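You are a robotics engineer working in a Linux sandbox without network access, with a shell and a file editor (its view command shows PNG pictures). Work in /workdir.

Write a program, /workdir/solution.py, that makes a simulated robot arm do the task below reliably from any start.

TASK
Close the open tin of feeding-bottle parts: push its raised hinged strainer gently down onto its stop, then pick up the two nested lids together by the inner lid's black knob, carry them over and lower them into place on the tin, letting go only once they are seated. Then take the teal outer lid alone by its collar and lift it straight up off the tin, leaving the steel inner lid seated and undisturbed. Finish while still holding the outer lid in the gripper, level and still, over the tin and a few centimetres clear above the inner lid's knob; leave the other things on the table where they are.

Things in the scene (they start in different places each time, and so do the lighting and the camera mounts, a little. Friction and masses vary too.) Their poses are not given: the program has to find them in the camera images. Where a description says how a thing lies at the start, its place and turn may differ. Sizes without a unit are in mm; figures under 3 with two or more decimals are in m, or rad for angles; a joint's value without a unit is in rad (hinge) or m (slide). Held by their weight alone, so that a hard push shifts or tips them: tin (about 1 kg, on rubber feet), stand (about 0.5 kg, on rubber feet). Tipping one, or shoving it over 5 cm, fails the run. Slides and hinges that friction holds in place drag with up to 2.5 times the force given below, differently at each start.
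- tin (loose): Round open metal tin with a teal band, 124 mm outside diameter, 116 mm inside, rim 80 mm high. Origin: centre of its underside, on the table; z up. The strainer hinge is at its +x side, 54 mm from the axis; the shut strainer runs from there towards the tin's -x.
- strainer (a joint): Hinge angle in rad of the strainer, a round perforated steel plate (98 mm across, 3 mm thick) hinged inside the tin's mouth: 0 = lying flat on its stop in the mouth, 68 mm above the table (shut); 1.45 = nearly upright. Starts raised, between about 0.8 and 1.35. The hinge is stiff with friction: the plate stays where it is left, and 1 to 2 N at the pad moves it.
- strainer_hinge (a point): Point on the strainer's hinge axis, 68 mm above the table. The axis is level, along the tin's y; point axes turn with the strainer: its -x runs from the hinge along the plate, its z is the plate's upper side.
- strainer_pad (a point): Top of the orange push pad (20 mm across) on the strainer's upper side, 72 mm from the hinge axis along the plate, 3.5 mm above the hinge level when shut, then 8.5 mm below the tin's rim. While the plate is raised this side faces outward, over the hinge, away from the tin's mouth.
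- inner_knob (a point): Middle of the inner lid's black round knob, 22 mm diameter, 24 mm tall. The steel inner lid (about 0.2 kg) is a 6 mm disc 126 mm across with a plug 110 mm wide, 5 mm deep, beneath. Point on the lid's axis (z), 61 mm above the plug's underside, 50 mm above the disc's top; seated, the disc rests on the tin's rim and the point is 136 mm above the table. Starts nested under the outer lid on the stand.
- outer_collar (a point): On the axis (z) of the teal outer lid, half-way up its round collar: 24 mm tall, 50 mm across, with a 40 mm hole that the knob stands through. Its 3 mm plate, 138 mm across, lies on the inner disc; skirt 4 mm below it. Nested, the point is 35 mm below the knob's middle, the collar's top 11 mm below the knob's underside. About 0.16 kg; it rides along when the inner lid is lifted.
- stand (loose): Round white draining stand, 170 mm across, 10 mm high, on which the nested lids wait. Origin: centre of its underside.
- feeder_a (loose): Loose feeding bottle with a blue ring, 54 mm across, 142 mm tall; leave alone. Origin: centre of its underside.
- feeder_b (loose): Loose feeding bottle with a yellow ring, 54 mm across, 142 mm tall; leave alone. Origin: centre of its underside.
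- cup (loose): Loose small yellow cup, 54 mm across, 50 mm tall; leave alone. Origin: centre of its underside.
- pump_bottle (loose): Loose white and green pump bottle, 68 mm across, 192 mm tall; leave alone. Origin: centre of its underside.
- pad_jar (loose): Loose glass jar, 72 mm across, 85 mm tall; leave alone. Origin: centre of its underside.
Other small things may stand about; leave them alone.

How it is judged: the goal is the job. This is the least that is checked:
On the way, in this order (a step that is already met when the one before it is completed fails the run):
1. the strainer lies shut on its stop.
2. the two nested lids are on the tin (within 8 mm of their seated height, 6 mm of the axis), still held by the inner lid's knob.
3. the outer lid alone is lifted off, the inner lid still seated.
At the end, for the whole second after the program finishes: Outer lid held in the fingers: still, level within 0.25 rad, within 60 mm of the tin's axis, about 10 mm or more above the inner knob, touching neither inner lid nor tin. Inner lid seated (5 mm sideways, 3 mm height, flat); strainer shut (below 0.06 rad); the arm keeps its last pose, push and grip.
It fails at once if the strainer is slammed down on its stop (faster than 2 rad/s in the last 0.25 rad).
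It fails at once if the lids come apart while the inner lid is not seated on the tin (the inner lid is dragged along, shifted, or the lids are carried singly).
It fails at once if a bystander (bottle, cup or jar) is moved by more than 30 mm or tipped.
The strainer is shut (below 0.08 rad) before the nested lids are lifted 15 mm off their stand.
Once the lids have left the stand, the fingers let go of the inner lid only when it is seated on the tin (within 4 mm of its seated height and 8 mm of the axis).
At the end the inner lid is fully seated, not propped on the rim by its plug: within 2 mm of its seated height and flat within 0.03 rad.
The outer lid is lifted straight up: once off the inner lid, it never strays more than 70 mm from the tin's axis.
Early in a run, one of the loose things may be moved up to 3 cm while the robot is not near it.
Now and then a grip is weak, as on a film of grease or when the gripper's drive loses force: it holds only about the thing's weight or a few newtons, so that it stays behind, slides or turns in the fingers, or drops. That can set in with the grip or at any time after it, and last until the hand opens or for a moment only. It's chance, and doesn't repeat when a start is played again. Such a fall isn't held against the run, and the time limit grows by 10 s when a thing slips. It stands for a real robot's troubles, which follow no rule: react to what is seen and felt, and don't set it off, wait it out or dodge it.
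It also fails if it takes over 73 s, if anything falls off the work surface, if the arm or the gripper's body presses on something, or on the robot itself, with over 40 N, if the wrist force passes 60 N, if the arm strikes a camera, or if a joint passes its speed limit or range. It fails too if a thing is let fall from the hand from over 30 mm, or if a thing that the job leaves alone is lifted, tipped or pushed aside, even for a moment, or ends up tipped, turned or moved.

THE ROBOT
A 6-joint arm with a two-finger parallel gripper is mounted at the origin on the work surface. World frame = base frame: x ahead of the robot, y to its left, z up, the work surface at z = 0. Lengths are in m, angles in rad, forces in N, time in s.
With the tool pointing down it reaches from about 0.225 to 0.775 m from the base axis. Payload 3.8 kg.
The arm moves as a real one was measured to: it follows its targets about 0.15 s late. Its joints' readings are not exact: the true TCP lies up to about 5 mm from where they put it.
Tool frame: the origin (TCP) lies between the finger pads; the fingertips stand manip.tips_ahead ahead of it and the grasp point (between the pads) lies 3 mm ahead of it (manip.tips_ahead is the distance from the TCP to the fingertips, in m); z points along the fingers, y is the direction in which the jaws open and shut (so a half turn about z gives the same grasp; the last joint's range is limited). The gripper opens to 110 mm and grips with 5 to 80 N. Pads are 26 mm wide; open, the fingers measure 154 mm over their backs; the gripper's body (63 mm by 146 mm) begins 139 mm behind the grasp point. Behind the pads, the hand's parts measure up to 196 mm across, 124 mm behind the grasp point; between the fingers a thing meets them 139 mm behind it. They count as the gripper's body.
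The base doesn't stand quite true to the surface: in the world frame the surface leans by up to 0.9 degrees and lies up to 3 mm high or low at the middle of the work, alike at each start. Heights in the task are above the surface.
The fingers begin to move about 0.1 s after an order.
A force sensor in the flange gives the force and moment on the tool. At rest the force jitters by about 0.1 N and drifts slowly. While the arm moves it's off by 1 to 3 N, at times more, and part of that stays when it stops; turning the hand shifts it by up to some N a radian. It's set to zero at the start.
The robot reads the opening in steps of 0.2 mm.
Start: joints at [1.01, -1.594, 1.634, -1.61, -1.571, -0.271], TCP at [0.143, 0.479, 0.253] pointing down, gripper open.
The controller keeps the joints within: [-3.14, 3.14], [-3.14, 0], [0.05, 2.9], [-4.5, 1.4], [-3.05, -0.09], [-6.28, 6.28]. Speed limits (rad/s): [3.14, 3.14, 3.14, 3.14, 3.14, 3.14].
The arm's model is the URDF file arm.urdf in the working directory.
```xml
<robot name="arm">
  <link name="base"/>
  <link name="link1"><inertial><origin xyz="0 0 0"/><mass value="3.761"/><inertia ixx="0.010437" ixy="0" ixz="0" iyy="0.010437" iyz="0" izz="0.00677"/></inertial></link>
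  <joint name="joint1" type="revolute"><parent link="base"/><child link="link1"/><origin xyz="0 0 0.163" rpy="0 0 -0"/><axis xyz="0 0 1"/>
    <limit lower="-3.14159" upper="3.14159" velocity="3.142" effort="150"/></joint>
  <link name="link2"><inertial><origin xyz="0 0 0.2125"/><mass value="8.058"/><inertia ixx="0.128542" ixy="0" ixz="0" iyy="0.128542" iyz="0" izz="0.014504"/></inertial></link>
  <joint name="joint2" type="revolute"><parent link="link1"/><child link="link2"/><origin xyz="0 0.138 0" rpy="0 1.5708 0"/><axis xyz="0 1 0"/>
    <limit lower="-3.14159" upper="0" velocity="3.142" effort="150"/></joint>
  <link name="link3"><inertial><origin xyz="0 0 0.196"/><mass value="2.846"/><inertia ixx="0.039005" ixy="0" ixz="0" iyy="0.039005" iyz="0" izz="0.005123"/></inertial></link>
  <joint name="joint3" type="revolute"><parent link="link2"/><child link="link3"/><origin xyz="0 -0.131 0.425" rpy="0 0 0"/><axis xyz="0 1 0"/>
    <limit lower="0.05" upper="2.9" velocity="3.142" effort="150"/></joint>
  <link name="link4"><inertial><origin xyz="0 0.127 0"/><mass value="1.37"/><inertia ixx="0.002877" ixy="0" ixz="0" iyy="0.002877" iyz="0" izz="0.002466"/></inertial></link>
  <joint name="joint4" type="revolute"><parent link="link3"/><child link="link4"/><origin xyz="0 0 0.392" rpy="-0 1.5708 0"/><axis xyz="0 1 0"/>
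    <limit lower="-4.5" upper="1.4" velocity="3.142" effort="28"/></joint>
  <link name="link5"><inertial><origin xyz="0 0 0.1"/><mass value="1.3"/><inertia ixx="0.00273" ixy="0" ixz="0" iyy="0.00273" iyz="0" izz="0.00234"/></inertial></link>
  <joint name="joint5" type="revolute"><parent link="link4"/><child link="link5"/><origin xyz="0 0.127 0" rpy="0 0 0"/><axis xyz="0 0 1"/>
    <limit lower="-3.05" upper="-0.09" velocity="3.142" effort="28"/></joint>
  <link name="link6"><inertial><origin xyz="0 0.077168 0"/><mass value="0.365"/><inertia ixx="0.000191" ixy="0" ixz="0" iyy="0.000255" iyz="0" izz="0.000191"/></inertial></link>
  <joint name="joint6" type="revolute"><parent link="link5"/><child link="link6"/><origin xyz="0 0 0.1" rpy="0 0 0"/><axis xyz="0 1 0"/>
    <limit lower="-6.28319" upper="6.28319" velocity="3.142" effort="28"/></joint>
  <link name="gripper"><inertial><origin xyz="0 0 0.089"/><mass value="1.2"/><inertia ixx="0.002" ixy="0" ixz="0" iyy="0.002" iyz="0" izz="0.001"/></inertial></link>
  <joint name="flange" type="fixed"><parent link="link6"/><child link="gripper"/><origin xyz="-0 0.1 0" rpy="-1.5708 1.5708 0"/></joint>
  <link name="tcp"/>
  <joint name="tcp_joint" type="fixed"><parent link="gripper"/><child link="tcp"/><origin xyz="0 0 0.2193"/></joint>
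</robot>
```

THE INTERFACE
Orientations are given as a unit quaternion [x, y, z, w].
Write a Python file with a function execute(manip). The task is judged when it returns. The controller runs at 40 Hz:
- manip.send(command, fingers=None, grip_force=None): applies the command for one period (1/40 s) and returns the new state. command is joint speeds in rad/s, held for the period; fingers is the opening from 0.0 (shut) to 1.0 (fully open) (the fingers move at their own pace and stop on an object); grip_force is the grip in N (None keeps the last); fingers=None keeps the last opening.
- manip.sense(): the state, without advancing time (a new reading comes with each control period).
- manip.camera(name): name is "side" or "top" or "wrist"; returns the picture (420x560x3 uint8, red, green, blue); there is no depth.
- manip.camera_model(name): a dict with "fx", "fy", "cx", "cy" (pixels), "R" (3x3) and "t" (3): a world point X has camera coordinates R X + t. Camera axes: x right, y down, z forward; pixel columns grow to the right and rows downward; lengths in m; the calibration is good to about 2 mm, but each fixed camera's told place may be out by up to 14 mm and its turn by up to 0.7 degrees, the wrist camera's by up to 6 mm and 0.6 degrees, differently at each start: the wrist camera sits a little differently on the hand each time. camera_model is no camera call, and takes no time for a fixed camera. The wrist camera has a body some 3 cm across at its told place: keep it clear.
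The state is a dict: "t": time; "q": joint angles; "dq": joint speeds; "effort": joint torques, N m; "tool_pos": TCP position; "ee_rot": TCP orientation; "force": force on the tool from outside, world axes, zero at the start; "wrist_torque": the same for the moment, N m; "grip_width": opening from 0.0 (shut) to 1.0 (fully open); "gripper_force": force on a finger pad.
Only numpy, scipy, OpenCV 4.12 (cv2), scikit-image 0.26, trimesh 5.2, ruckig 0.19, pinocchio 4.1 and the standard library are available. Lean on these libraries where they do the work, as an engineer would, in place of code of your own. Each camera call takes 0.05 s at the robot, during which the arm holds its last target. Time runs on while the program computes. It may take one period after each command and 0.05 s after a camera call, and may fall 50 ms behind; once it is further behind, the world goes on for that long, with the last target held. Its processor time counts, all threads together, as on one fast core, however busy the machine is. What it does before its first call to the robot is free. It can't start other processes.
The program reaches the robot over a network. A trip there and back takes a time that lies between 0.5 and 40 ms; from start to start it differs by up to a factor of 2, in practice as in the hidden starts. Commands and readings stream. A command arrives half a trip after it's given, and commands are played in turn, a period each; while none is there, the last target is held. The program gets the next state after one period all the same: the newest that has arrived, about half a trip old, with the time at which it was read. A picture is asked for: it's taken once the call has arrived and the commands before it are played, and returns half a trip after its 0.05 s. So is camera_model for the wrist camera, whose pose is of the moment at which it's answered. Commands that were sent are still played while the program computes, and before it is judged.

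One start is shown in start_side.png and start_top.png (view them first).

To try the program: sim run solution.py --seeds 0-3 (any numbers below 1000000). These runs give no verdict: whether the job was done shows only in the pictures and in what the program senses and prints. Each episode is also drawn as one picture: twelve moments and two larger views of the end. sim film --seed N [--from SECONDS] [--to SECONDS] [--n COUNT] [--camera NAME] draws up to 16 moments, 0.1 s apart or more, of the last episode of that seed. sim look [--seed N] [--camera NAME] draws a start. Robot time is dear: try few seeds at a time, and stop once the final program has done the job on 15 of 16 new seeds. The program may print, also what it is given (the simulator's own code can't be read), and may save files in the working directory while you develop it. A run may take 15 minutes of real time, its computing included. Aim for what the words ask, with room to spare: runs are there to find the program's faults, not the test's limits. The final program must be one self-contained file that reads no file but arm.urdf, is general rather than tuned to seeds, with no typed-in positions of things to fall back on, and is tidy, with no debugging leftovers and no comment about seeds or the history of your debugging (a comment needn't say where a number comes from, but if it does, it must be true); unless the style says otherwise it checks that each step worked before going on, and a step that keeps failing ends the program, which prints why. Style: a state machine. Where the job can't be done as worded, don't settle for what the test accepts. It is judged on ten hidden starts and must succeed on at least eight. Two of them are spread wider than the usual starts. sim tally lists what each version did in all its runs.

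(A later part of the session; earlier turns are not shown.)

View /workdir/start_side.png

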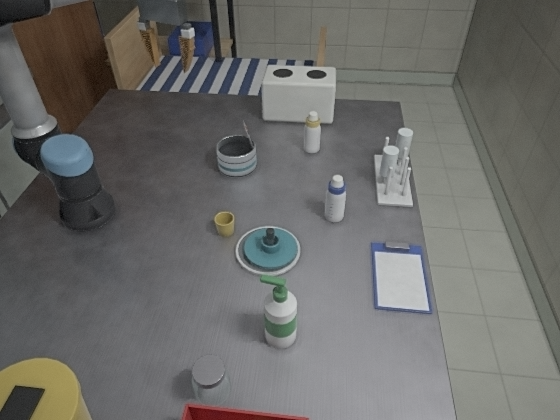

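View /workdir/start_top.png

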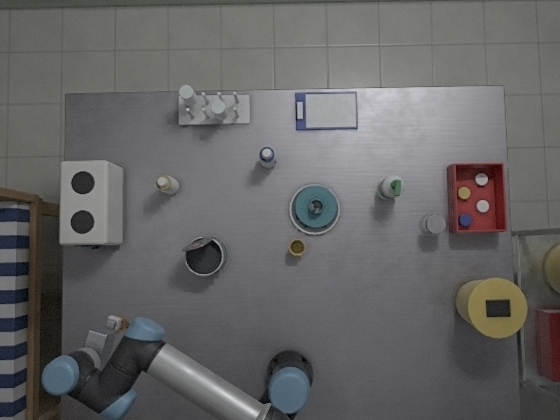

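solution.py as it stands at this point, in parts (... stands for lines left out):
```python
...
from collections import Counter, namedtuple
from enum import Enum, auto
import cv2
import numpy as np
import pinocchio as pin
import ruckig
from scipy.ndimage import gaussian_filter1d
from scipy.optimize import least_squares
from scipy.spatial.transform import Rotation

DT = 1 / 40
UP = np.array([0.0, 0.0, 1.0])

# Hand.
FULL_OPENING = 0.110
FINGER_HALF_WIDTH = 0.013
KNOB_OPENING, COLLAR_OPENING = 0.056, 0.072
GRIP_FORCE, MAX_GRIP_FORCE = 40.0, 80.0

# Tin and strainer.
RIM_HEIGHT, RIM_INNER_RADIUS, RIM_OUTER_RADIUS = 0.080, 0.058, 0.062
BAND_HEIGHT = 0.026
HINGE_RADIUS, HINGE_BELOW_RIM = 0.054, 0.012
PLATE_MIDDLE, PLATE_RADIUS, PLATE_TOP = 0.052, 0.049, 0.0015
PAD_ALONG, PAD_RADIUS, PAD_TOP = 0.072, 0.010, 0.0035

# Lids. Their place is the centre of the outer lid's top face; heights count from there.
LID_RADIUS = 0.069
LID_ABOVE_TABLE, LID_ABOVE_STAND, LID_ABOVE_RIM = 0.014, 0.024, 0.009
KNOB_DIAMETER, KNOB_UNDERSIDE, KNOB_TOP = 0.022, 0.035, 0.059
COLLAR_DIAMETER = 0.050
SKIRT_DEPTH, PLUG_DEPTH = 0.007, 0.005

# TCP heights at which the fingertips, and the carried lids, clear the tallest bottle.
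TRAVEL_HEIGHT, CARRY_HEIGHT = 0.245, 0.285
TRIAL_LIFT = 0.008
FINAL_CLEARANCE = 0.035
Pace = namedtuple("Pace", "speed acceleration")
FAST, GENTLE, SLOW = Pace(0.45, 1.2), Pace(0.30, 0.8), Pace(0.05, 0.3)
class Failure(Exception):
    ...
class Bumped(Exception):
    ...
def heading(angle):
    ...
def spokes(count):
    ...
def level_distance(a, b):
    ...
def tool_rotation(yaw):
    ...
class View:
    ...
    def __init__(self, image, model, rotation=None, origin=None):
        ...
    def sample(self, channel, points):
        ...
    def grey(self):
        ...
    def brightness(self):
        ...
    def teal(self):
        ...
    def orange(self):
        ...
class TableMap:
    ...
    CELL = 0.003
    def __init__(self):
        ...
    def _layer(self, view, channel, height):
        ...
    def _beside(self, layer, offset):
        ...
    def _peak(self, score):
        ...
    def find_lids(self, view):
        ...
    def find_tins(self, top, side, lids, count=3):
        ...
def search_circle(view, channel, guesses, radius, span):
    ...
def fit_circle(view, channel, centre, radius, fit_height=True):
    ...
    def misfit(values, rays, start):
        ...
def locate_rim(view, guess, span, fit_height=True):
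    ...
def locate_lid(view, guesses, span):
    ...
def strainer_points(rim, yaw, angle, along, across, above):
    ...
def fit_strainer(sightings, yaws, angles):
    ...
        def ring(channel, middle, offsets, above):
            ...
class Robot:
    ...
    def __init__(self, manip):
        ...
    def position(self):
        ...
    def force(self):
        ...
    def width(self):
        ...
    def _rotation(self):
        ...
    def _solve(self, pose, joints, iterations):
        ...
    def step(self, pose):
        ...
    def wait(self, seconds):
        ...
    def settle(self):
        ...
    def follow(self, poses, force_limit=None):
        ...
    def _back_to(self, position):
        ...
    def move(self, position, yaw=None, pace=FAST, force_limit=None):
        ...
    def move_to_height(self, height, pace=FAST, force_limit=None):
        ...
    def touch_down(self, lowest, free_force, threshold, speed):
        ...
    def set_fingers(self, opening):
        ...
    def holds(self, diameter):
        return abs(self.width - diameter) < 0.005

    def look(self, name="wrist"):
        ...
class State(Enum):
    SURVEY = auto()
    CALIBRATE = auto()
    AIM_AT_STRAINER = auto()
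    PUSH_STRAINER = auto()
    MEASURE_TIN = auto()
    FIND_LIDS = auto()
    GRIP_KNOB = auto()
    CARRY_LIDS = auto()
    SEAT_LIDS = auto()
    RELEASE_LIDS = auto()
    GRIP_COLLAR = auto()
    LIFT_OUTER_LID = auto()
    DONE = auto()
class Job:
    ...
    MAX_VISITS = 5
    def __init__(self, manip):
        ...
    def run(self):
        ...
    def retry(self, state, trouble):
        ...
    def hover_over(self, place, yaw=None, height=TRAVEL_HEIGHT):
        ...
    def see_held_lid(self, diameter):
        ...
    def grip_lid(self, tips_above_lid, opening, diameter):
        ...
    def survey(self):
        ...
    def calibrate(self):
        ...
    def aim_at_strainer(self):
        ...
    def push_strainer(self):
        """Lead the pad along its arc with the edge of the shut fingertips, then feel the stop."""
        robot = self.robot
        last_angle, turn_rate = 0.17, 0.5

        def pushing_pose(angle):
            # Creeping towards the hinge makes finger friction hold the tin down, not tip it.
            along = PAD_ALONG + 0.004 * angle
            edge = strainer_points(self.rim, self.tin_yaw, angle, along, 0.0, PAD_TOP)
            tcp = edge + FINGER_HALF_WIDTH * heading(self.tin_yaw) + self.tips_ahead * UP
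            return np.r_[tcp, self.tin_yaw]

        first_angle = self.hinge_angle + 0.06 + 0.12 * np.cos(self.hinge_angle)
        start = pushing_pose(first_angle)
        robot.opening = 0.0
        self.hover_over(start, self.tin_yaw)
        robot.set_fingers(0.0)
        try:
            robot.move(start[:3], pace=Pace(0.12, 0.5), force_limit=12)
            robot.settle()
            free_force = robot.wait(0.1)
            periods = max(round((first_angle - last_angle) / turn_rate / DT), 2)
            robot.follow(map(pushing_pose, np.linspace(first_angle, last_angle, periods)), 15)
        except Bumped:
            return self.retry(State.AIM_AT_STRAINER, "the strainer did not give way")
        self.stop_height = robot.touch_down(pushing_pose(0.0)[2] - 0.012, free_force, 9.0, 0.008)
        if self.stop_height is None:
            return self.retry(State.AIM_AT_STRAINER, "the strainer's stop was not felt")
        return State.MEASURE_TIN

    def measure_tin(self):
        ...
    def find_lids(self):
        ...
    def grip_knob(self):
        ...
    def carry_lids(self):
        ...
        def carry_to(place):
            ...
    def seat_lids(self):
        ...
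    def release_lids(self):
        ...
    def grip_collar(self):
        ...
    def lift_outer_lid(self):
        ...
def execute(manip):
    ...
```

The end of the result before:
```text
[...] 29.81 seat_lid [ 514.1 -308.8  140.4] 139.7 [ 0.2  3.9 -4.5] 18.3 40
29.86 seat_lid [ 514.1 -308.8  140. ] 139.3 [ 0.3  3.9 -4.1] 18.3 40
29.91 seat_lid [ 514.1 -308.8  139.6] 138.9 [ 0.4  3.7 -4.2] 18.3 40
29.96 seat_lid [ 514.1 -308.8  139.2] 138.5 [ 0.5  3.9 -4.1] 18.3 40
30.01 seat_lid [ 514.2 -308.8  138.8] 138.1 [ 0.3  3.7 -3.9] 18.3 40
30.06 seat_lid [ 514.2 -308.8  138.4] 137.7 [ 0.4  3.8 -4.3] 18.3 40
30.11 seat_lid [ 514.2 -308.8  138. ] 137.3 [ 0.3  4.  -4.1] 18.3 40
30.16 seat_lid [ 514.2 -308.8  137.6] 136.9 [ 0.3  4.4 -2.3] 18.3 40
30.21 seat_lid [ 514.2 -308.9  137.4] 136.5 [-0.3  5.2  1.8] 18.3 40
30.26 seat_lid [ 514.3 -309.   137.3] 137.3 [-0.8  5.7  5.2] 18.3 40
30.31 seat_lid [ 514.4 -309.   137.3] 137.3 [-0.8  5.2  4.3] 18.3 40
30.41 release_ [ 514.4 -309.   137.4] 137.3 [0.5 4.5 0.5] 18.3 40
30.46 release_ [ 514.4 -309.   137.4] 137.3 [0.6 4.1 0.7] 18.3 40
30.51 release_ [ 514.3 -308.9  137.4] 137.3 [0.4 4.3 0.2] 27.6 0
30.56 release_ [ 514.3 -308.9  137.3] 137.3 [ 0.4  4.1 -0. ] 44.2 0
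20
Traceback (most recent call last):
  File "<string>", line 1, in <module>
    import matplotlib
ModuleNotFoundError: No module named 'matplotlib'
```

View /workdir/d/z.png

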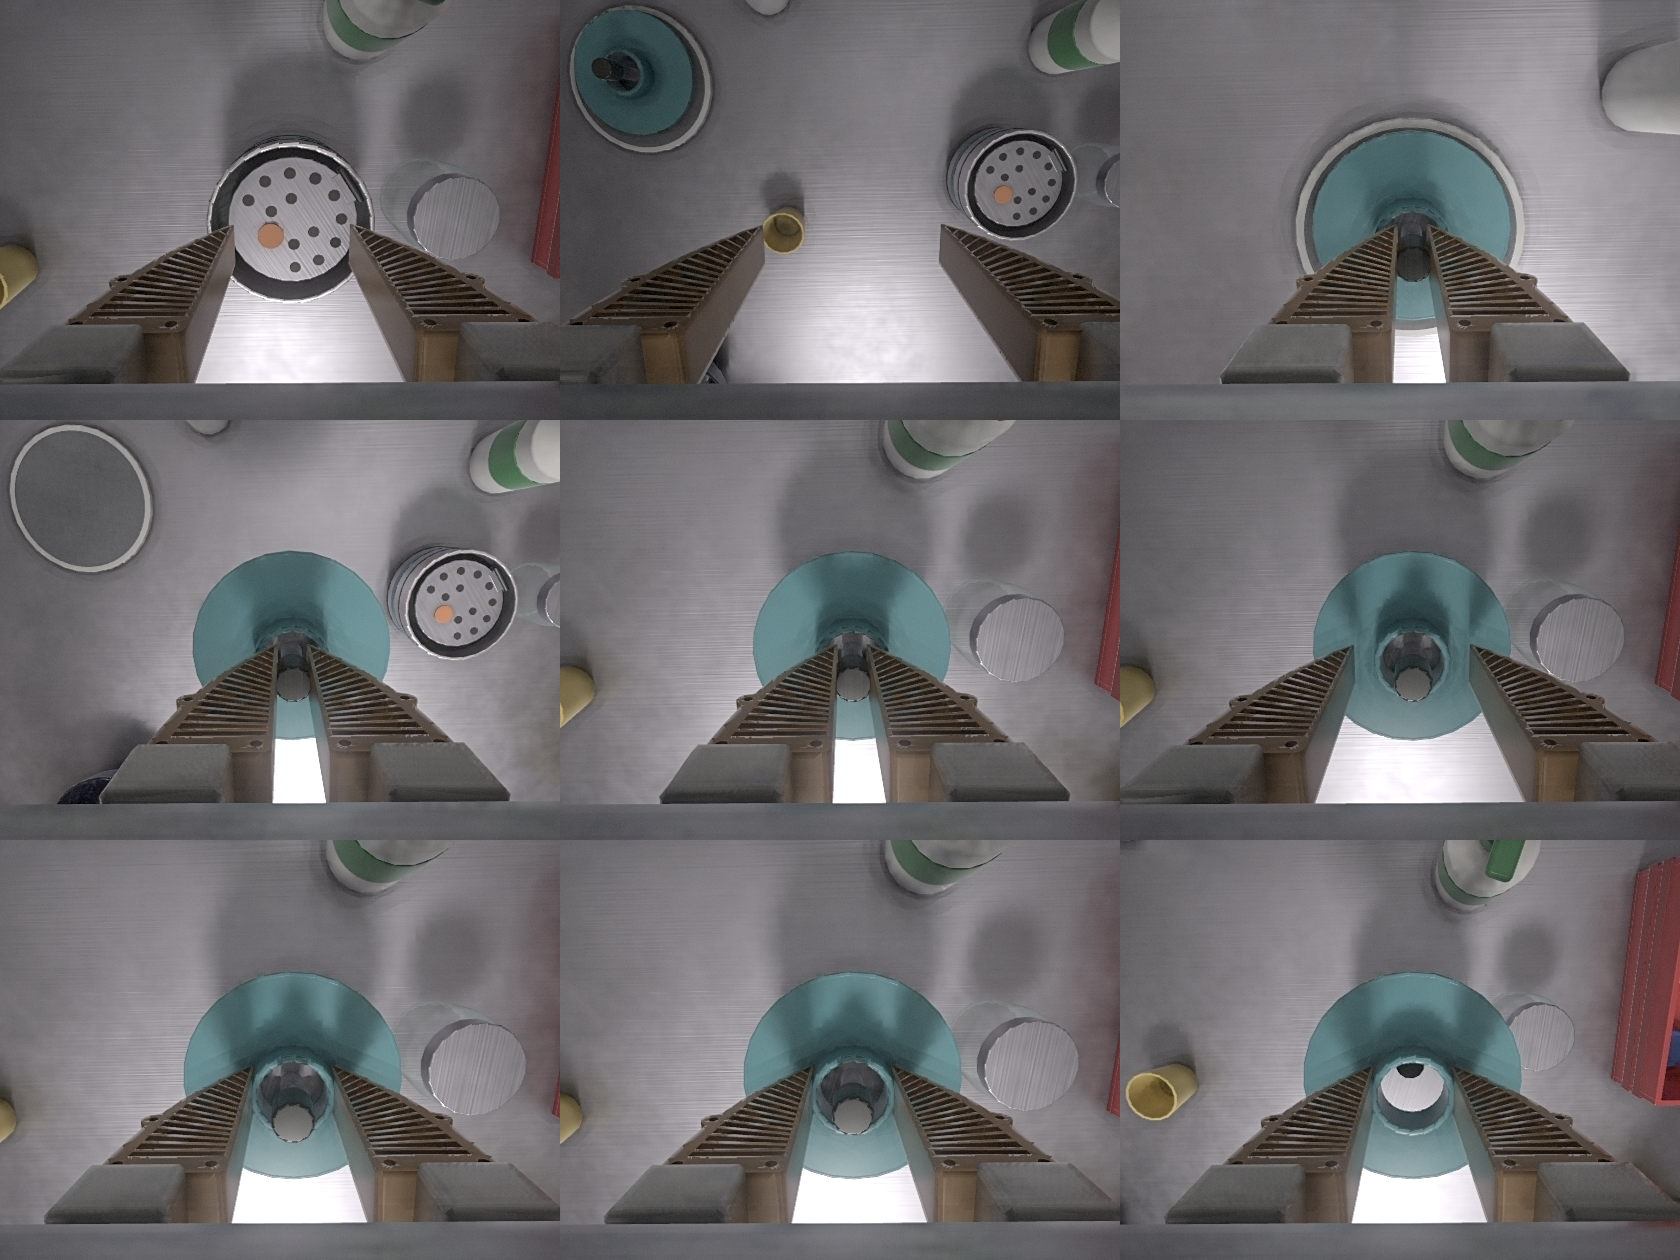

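```bash
cd /workdir; python3 - <<'E'
s=open('solution.py').read()
s=s.replace("LID_RADIUS = 0.069\n","LID_RADIUS = 0.0685  # of the outline as the camera sees it\n")
s=s.replace("return abs(self.width - diameter) < 0.005","return diameter - PAD_SQUEEZE < self.width < diameter + 0.003")
s=s.replace("FINGER_HALF_WIDTH = 0.013\n","FINGER_HALF_WIDTH = 0.013\nPAD_SQUEEZE = 0.011  # the opening may read this much less than the thing gripped\n")
s=s.replace("PAD_ALONG, PAD_RADIUS, PAD_TOP = 0.072, 0.010, 0.0035\n","PAD_ALONG, PAD_RADIUS, PAD_TOP = 0.072, 0.010, 0.0035\nSTOP_FORCE, STOP_GIVE = 9.0, 0.0012  # push that proves the stop, and the sag under that push\n")
s=s.replace("""        self.stop_height = robot.touch_down(pushing_pose(0.0)[2] - 0.012, free_force, 9.0, 0.008)
        if self.stop_height is None:
            return self.retry(State.AIM_AT_STRAINER, "the strainer's stop was not felt")
""","""        contact = robot.touch_down(pushing_pose(0.0)[2] - 0.014, free_force, STOP_FORCE, 0.008)
        if contact is None:
            return self.retry(State.AIM_AT_STRAINER, "the strainer's stop was not felt")
        self.stop_height = contact + STOP_GIVE
""")
open('solution.py','w').write(s)
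E
cat > go.sh <<'E'
cat solution.py devtail.py $2 > dev.py; mkdir -p d/old; mv d/r_* d/old 2>/dev/null; sim run dev.py --seeds $1 | grep -v drawn
E
cat > summ.py <<'E'
import glob,re,sys
for f in sorted(glob.glob('d/r_*.txt')):
    print('==',f)
    for l in open(f):
        if re.search(sys.argv[1],l): print(l.rstrip().replace('circ ',''))
E
bash go.sh 5-10; python3 summ.py 'circ|strainer -?\d|find_lids|touch'
```

```text
seed 5: ran (38.37 s, 0.12 s of it while the program computed)
  peaks (forces smoothed over 0.04 s; joint_speed as a share of its limit): {'wrist_N': 12.07, 'joint_speed': 0.54}
  printed:
    Done: the outer lid is held above the closed tin.
    d/r_22372_206 37.02
seed 6: ran (38.13 s, 0.12 s of it while the program computed)
  peaks (forces smoothed over 0.04 s; joint_speed as a share of its limit): {'wrist_N': 12.03, 'joint_speed': 0.54}
  printed:
    Done: the outer lid is held above the closed tin.
    d/r_22373_77 36.77
seed 7: ran (37.69 s, 0.13 s of it while the program computed)
  peaks (forces smoothed over 0.04 s; joint_speed as a share of its limit): {'wrist_N': 12.27, 'joint_speed': 0.54}
  printed:
    Done: the outer lid is held above the closed tin.
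    d/r_22372_142 36.34
seed 8: ran (44.16 s, 0.12 s of it while the program computed)
  peaks (forces smoothed over 0.04 s; joint_speed as a share of its limit): {'wrist_N': 12.2, 'joint_speed': 0.54}
  printed:
    14.2 s: the strainer does not lie shut; going to AIM_AT_STRAINER
    Done: the outer lid is held above the closed tin.
    d/r_22376_262 42.8
seed 9: ran (36.18 s, 0.1 s of it while the program computed)
  peaks (forces smoothed over 0.04 s; joint_speed as a share of its limit): {'wrist_N': 11.07, 'joint_speed': 0.54}
  printed:
    Done: the outer lid is held above the closed tin.
    d/r_22465_145 34.83
seed 10: ran (37.55 s, 0.09 s of it while the program computed)
  peaks (forces smoothed over 0.04 s; joint_speed as a share of its limit): {'wrist_N': 12.57, 'joint_speed': 0.54}
  printed:
    Done: the outer lid is held above the closed tin.
    d/r_22466_250 36.19
6 run
== d/r_22372_142.txt
  2.27 r0.058 [589.6 148.3  80.4] seen 0.75 rel [  -1.3    0.2 -164.6] w 110.1 gf 0 fz -0.2
  3.59 r0.058 [575.6 143.1  80.3] seen 0.77 rel [ -15.4   -4.9 -164.7] w 110.1 gf 0 fz -0.1
  4.89 r0.058 [577.6 144.9  81. ] seen 0.78 rel [   1.9    1.9 -164. ] w 110.1 gf 0 fz 0.4
  6.72 r0.058 [575.8 140.9  80.9] seen 0.78 rel [   0.2   -2.2 -164.1] w 110.1 gf 0 fz 0.5
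  6.72 strainer -0.66 1.32 0.55
  8.42 r0.058 [578.4 142.2  81.1] seen 0.78 rel [   0.2    0.  -163.9] w 110.1 gf 0 fz -0.1
  8.42 strainer -0.64 1.32 0.60
  15.28 touch 0.0917528905065575 lowest 0.0806
  17.05 r0.058 [578.2 142.7  80.1] seen 0.77 rel [ -0.2   0.5 -67. ] w 72.0 gf 0 fz -0.6
  17.05 strainer -0.60 0.00 0.95
  19.02 r0.058 [573.5 141.6  79.5] seen 0.68 rel [  -4.7  188.7 -205.5] w 110.1 gf 0 fz -0.3
19.02 find_lids cam [ -78.4    3.9 -199. ]
  20.05 r0.0685 [500.6 -82.6  24.7] seen 0.97 rel [  -0.6    0.4 -220.4] w 110.1 gf 0 fz 0.2
  21.18 r0.0685 [500.9 -82.   24.6] seen 0.81 rel [  0.4   0.6 -93.2] w 55.9 gf 0 fz 0.3
  22.9 r0.0685 [501.  -82.   24.8] seen 0.69 rel [  0.2  -0.1 -51.7] w 18.3 gf 40 fz -0.1
  23.93 r0.0685 [500.8 -81.7  32.6] seen 0.70 rel [  0.1   0.1 -51.7] w 18.3 gf 40 fz -3.9
  26.46 r0.058 [573.6 141.7  79.5] seen 0.76 rel [  -4.5  189.  -205.2] w 18.3 gf 40 fz -3.7
  29.06 r0.0685 [578.  142.6 117.8] seen 0.70 rel [  0.1  -0.  -52. ] w 18.3 gf 40 fz -3.2
  31.36 touch 0.14223674613884082 lowest 0.1375
  31.41 r0.0685 [578.4 142.8  90.2] seen 0.70 rel [  0.2   0.1 -52. ] w 18.3 gf 40 fz 4.2
  32.06 r0.0685 [578.4 142.8  90.1] seen 0.78 rel [  0.4   0.1 -52.1] w 72.0 gf 0 fz 0.2
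  33.37 r0.0685 [578.5 142.8  90. ] seen 0.70 rel [  0.1  -0.  -27.1] w 46.2 gf 40 fz 0.3
  34.14 r0.0685 [578.4 142.7  97.8] seen 0.71 rel [  0.1  -0.  -27.2] w 46.2 gf 40 fz -1.8
  35.79 r0.0685 [578.5 142.7 189.3] seen 0.71 rel [  0.1  -0.  -27.1] w 46.2 gf 40 fz -1.8
  36.34 r0.0685 [578.4 142.8 189.3] seen 0.71 rel [  0.1  -0.  -27.2] w 46.2 gf 40 fz -1.9
== d/r_22372_206.txt
  2.77 r0.058 [ 534.  -217.5   77.9] seen 0.81 rel [   9.1   -2.6 -167.1] w 110.1 gf 0 fz 0.0
  4.08 r0.058 [ 507.9 -209.3   76.7] seen 0.84 rel [ -17.1    5.7 -168.3] w 110.1 gf 0 fz 0.3
  5.38 r0.058 [ 505.4 -211.2   77.3] seen 0.88 rel [  -2.5   -1.9 -167.7] w 110.1 gf 0 fz 0.1
  7.2 r0.058 [ 507.9 -205.8   77.1] seen 0.77 rel [   0.     3.5 -167.9] w 110.1 gf 0 fz 0.0
  7.2 strainer -0.50 0.96 0.80
  8.8 r0.058 [ 504.8 -207.5   77.9] seen 0.87 rel [   0.3    0.  -167. ] w 110.1 gf 0 fz 0.0
  8.8 strainer -0.53 0.96 0.85
  14.62 touch 0.09166746482969743 lowest 0.0774
  16.35 r0.058 [ 504.3 -207.    77. ] seen 0.82 rel [ -0.5   0.5 -66.9] w 72.0 gf 0 fz -0.4
  16.35 strainer -0.45 0.00 0.97
  18.35 r0.058 [ 507.2 -207.1   79.4] seen 0.96 rel [   2.9 -190.  -205.6] w 110.1 gf 0 fz 0.2
18.35 find_lids cam [ -72.4    6.5 -202. ]
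  19.7 r0.0685 [624.8 186.4  24.1] seen 1.00 rel [   3.9    2.5 -220.9] w 110.1 gf 0 fz 0.1
  20.81 r0.0685 [624.3 186.5  24.4] seen 0.79 rel [ -0.4   0.2 -92.9] w 55.9 gf 0 fz 0.3
  22.53 r0.0685 [624.1 186.3  24.1] seen 0.68 rel [ -0.2  -0.2 -52.2] w 18.3 gf 40 fz 0.1
  23.56 r0.0685 [623.8 186.3  32.1] seen 0.68 rel [ -0.3  -0.1 -51.9] w 18.3 gf 40 fz -4.2
  26.58 r0.058 [ 507.3 -207.4   79.4] seen 0.94 rel [   3.1 -190.4 -205.3] w 18.3 gf 40 fz -4.2
  29.18 r0.0685 [ 504.1 -206.7  117.9] seen 0.70 rel [ -0.3  -0.  -52. ] w 18.3 gf 40 fz -3.9
  31.71 touch 0.14055572878253472 lowest 0.1373
  31.76 r0.0685 [ 504.2 -207.5   88.6] seen 0.69 rel [ -0.5  -0.4 -51.9] w 18.3 gf 40 fz 5.4
  32.42 r0.0685 [ 504.2 -207.5   88.4] seen 0.78 rel [ -0.3  -0.5 -52.2] w 72.0 gf 0 fz 0.3
  33.72 r0.0685 [ 504.1 -207.9   88.6] seen 0.72 rel [ -0.1  -0.4 -26.8] w 46.2 gf 40 fz 0.3
  34.62 r0.0685 [ 504.  -207.8   96.4] seen 0.72 rel [ -0.1  -0.4 -26.8] w 46.2 gf 40 fz -2.2
  36.39 r0.0685 [ 504.1 -207.9  189.1] seen 0.72 rel [ -0.1  -0.4 -26.9] w 46.2 gf 40 fz -2.0
  37.02 r0.0685 [ 504.  -207.8  189.1] seen 0.72 rel [ -0.1  -0.3 -27. ] w 46.2 gf 40 fz -2.2
== d/r_22373_77.txt
  2.38 r0.058 [616.9  78.4  84.6] seen 0.81 rel [   5.     2.2 -160.4] w 110.1 gf 0 fz -0.3
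  3.67 r0.058 [638.8  77.3  84.8] seen 0.88 rel [  26.8    1.2 -160.2] w 110.1 gf 0 fz -0.4
  4.97 r0.058 [638.4  79.2  84.3] seen 0.95 rel [  -0.3    1.9 -160.7] w 110.1 gf 0 fz -0.1
  6.8 r0.058 [640.5  75.8  84.9] seen 0.82 rel [   1.7   -1.4 -160.1] w 110.1 gf 0 fz -0.2
  6.8 strainer -0.26 0.80 0.86
  8.25 r0.058 [640.6  78.2  84.2] seen 0.97 rel [  -0.2   -0.2 -160.8] w 110.1 gf 0 fz -0.1
  8.25 strainer -0.24 0.76 0.85
  14.28 touch 0.09290162014310367 lowest 0.0837
  15.82 r0.058 [640.7  77.9  84.8] seen 0.79 rel [  0.1  -0.3 -65.4] w 72.0 gf 0 fz -0.3
  15.82 strainer -0.32 0.00 0.96
  17.83 r0.058 [636.8  78.1  80.6] seen 0.83 rel [  -3.9  190.  -204.4] w 110.1 gf 0 fz -0.1
17.83 find_lids cam [ -77.9    6.2 -195.4]
  19.06 r0.0685 [ 482.  -111.9   24. ] seen 0.97 rel [   1.9    4.1 -221. ] w 110.1 gf 0 fz 0.1
  20.18 r0.0685 [ 482.1 -112.    23.6] seen 0.78 rel [  0.1  -0.1 -93.5] w 55.9 gf 0 fz 0.4
  21.91 r0.0685 [ 482.1 -112.3   23.8] seen 0.70 rel [  0.   -0.4 -51.8] w 18.3 gf 40 fz -0.1
  22.93 r0.0685 [ 481.9 -112.    31.4] seen 0.69 rel [  0.   -0.2 -51.8] w 18.3 gf 40 fz -4.8
  25.71 r0.058 [636.9  78.3  80.6] seen 0.85 rel [  -3.7  190.3 -203.9] w 18.3 gf 40 fz -4.5
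  28.32 r0.0685 [640.3  78.  118.2] seen 0.69 rel [ -0.1  -0.2 -52.7] w 18.3 gf 40 fz -4.1
  30.79 touch 0.14253637634778574 lowest 0.1393
  30.84 r0.0685 [640.9  78.   90.1] seen 0.69 rel [  0.   -0.2 -52.4] w 18.3 gf 40 fz 3.4
  31.49 r0.0685 [640.8  78.   89.8] seen 0.78 rel [  0.1  -0.2 -52.8] w 72.0 gf 0 fz 0.2
  32.82 r0.0685 [640.9  77.4  89.7] seen 0.70 rel [  0.   -0.6 -27. ] w 46.2 gf 40 fz 0.5
  33.84 r0.0685 [640.7  77.4  97.4] seen 0.71 rel [  0.   -0.6 -27.1] w 46.2 gf 40 fz -1.8
  35.73 r0.0685 [640.8  77.4 190.2] seen 0.69 rel [  0.1  -0.6 -27.3] w 46.2 gf 40 fz -2.3
  36.77 r0.0685 [640.8  77.5 190.1] seen 0.69 rel [  0.1  -0.6 -27.3] w 46.2 gf 40 fz -2.7
== d/r_22376_262.txt
  1.88 r0.058 [478.7 260.7  80.6] seen 0.81 rel [  16.9   10.7 -164.4] w 110.1 gf 0 fz 0.3
  3.18 r0.058 [477.7 262.7  77.9] seen 0.82 rel [  -1.     2.  -167.1] w 110.1 gf 0 fz 0.0
  4.48 r0.058 [479.6 265.   78.4] seen 0.77 rel [   0.9    4.3 -166.6] w 110.1 gf 0 fz 0.0
  4.48 strainer 0.70 0.92 0.84
  6.21 r0.058 [480.9 262.4  79.8] seen 0.93 rel [   0.1   -0.1 -165.2] w 110.1 gf 0 fz 0.3
  6.21 strainer 0.72 0.92 0.82
  12.36 touch 0.09028420415876107 lowest 0.0793
  14.18 r0.058 [480.4 262.7  78.7] seen 0.78 rel [ -0.5   0.4 -67.1] w 72.0 gf 0 fz -0.3
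  14.18 strainer 0.84 0.14 0.99
  16.11 r0.058 [480.6 262.   78.6] seen 0.97 rel [  -0.4   -0.4 -166.4] w 110.1 gf 0 fz -0.3
  16.11 strainer 0.67 0.00 1.00
  20.68 touch 0.09018280501611357 lowest 0.0781
  22.48 r0.058 [480.4 262.7  78.6] seen 0.78 rel [ -0.2   0.8 -65.9] w 72.0 gf 0 fz -0.5
  22.48 strainer 0.83 0.10 0.99
  24.47 r0.058 [478.8 261.4  77.9] seen 0.62 rel [  -1.6  188.5 -207. ] w 110.1 gf 0 fz 0.0
24.47 find_lids cam [ -78.6    4.4 -198.8]
  25.79 r0.0685 [ 611.3 -102.2   26.2] seen 0.99 rel [   5.5    7.7 -218.8] w 110.1 gf 0 fz -0.1
  26.89 r0.0685 [ 611.4 -101.1   25.8] seen 0.80 rel [  0.1   1.1 -93.6] w 55.9 gf 0 fz 0.2
  28.62 r0.0685 [ 611.3 -100.8   26.3] seen 0.71 rel [ -0.1   0.3 -51.4] w 18.3 gf 40 fz 0.3
  29.64 r0.0685 [ 611.  -100.5   33.9] seen 0.71 rel [ -0.1   0.4 -51.5] w 18.3 gf 40 fz -4.1
  32.62 r0.058 [478.9 261.5  77.9] seen 0.64 rel [  -1.4  188.8 -206.8] w 18.3 gf 40 fz -3.8
  35.22 r0.0685 [480.1 262.6 115.7] seen 0.71 rel [ -0.2   0.4 -52.3] w 18.3 gf 40 fz -3.3
  37.67 touch 0.13984480336108765 lowest 0.1362
  37.73 r0.0685 [480.6 262.9  87.6] seen 0.71 rel [ -0.2   0.6 -52.2] w 18.3 gf 40 fz 6.1
  38.38 r0.0685 [480.6 262.9  87.6] seen 0.79 rel [ -0.    0.7 -52.3] w 72.0 gf 0 fz -0.0
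  39.67 r0.0685 [480.5 263.6  87.4] seen 0.72 rel [ -0.1   0.8 -27.2] w 46.2 gf 40 fz 0.1
  40.52 r0.0685 [480.5 263.7  95.4] seen 0.72 rel [ -0.    0.8 -27. ] w 46.2 gf 40 fz -1.7
  42.25 r0.0685 [480.5 263.7 187.7] seen 0.72 rel [ -0.1   0.8 -27. ] w 46.2 gf 40 fz -1.8
  42.8 r0.0685 [480.5 263.6 187.6] seen 0.72 rel [ -0.1   0.7 -27.1] w 46.2 gf 40 fz -2.0
== d/r_22465_145.txt
  2.3 r0.058 [650.3 144.5  83.1] seen 0.84 rel [  11.5   -0.6 -161.8] w 110.1 gf 0 fz -0.5
  3.61 r0.058 [648.3 142.7  82.8] seen 0.83 rel [   9.3   -2.3 -162.2] w 110.1 gf 0 fz -0.3
  4.91 r0.058 [645.7 143.2  83.6] seen 0.84 rel [   6.7   -1.7 -161.4] w 110.1 gf 0 fz -0.1
  4.91 strainer 0.70 0.92 0.76
  6.63 r0.058 [647.6 145.6  82.7] seen 0.82 rel [   0.    -0.1 -162.2] w 110.1 gf 0 fz -0.1
  6.63 strainer 0.72 0.94 0.80
  12.83 touch 0.09308694735277626 lowest 0.0822
  14.66 r0.058 [646.6 145.8  82.5] seen 0.78 rel [ -1.    0.3 -66.3] w 72.0 gf 0 fz -0.6
  14.66 strainer 0.64 0.04 0.96
  16.63 r0.058 [644.6 144.4  80.8] seen 0.93 rel [  -2.1  188.4 -204.2] w 110.1 gf 0 fz -0.5
16.63 find_lids cam [ -75.     7.9 -198. ]
  17.93 r0.0685 [ 604.5 -266.2   25.1] seen 0.97 rel [  -7.5   -9.4 -220. ] w 110.1 gf 0 fz 0.0
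  19.03 r0.0685 [ 603.4 -265.7   25.3] seen 0.79 rel [ -1.2   0.6 -92.9] w 55.9 gf 0 fz 0.0
  20.77 r0.0685 [ 602.9 -265.7   25.7] seen 0.68 rel [ -0.4  -0.1 -51.6] w 18.3 gf 40 fz -0.4
  21.79 r0.0685 [ 602.8 -265.5   33.5] seen 0.70 rel [ -0.4   0.  -51.5] w 18.3 gf 40 fz -3.6
  24.79 r0.058 [644.6 144.5  80.8] seen 0.81 rel [  -1.9  188.6 -203.9] w 18.3 gf 40 fz -3.1
  27.39 r0.0685 [646.4 145.7 119. ] seen 0.72 rel [ -0.5  -0.1 -51.9] w 18.3 gf 40 fz -2.8
  29.92 touch 0.14169536995143822 lowest 0.1387
  29.94 r0.0685 [646.8 146.   89.6] seen 0.69 rel [ -0.4   0.  -52. ] w 18.3 gf 40 fz 5.4
  30.59 r0.0685 [646.8 145.9  89.3] seen 0.80 rel [ -0.3  -0.  -52.4] w 72.0 gf 0 fz 0.0
  31.89 r0.0685 [646.6 145.8  89.4] seen 0.72 rel [ -0.3  -0.1 -27. ] w 46.4 gf 40 fz 0.2
  32.65 r0.0685 [646.6 145.9  97.1] seen 0.72 rel [ -0.2  -0.1 -27. ] w 46.4 gf 40 fz -1.7
  34.27 r0.0685 [646.6 145.9 190.4] seen 0.72 rel [ -0.3  -0.  -27.2] w 46.4 gf 40 fz -1.8
  34.83 r0.0685 [646.5 145.9 190.5] seen 0.72 rel [ -0.3  -0.  -27.1] w 46.4 gf 40 fz -2.0
== d/r_22466_250.txt
  2.69 r0.058 [ 497.1 -230.3   77.3] seen 0.90 rel [   2.3  -12.5 -167.6] w 110.1 gf 0 fz -0.0
  4.0 r0.058 [ 506.  -245.3   76.9] seen 0.84 rel [   8.8  -14.9 -168.1] w 110.1 gf 0 fz -0.2
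  5.3 r0.058 [ 510.8 -243.9   77. ] seen 0.94 rel [   4.9    1.3 -168. ] w 110.1 gf 0 fz -0.0
  7.15 r0.058 [ 503.6 -250.4   77.5] seen 0.90 rel [  -2.4   -5.1 -167.6] w 110.1 gf 0 fz -0.4
  7.15 strainer -0.82 0.84 0.68
  8.95 r0.058 [ 509.6 -250.    76.9] seen 0.97 rel [  -0.2   -0.  -168.1] w 110.1 gf 0 fz -0.2
  8.95 strainer -0.85 0.84 0.93
  14.43 touch 0.09194289450611653 lowest 0.0764
  16.3 r0.058 [ 509.2 -250.2   76.5] seen 0.83 rel [ -0.4  -0.1 -66.5] w 72.0 gf 0 fz -0.5
  16.3 strainer -0.77 0.00 1.00
  18.3 r0.058 [ 513.9 -249.3   79.6] seen 0.98 rel [   4.7 -189.  -205.3] w 110.1 gf 0 fz -0.3
18.3 find_lids cam [ -79.8    0.3 -202.8]
  19.53 r0.0685 [539.2  96.7  23.8] seen 0.99 rel [  11.2   -9.1 -221.3] w 110.1 gf 0 fz -0.0
  20.66 r0.0685 [538.5  96.   23.4] seen 0.80 rel [ -0.6  -0.7 -93.5] w 55.9 gf 0 fz 0.2
  22.38 r0.0685 [538.3  95.5  23.7] seen 0.71 rel [ -0.2  -0.5 -51.8] w 18.3 gf 40 fz -0.3
  23.41 r0.0685 [538.1  95.6  31.3] seen 0.71 rel [ -0.2  -0.4 -51.8] w 18.3 gf 40 fz -3.3
  26.18 r0.058 [ 514.  -249.3   79.6] seen 0.97 rel [   4.9 -189.2 -205.1] w 18.3 gf 40 fz -3.2
  28.78 r0.0685 [ 508.9 -250.   118. ] seen 0.70 rel [ -0.4  -0.3 -52.2] w 18.3 gf 40 fz -3.2
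  31.32 touch 0.14105813990399718 lowest 0.1379
  31.34 r0.0685 [ 509.2 -250.7   88.9] seen 0.72 rel [ -0.5  -0.7 -52.1] w 18.3 gf 40 fz 8.6
  31.99 r0.0685 [ 509.3 -250.6   88.9] seen 0.78 rel [ -0.3  -0.8 -52.2] w 72.0 gf 0 fz 0.0
  33.29 r0.0685 [ 509.2 -251.6   88.9] seen 0.72 rel [ -0.1  -0.9 -27. ] w 46.9 gf 40 fz 0.3
  34.04 r0.0685 [ 509.1 -251.5   96.8] seen 0.72 rel [ -0.1  -0.9 -26.9] w 46.9 gf 40 fz -1.5
  35.64 r0.0685 [ 509.2 -251.6  189.5] seen 0.72 rel [ -0.1  -0.9 -26.9] w 46.9 gf 40 fz -1.5
  36.19 r0.0685 [ 509.2 -251.5  189.5] seen 0.71 rel [ -0.1  -0.9 -26.9] w 46.9 gf 40 fz -1.5
```

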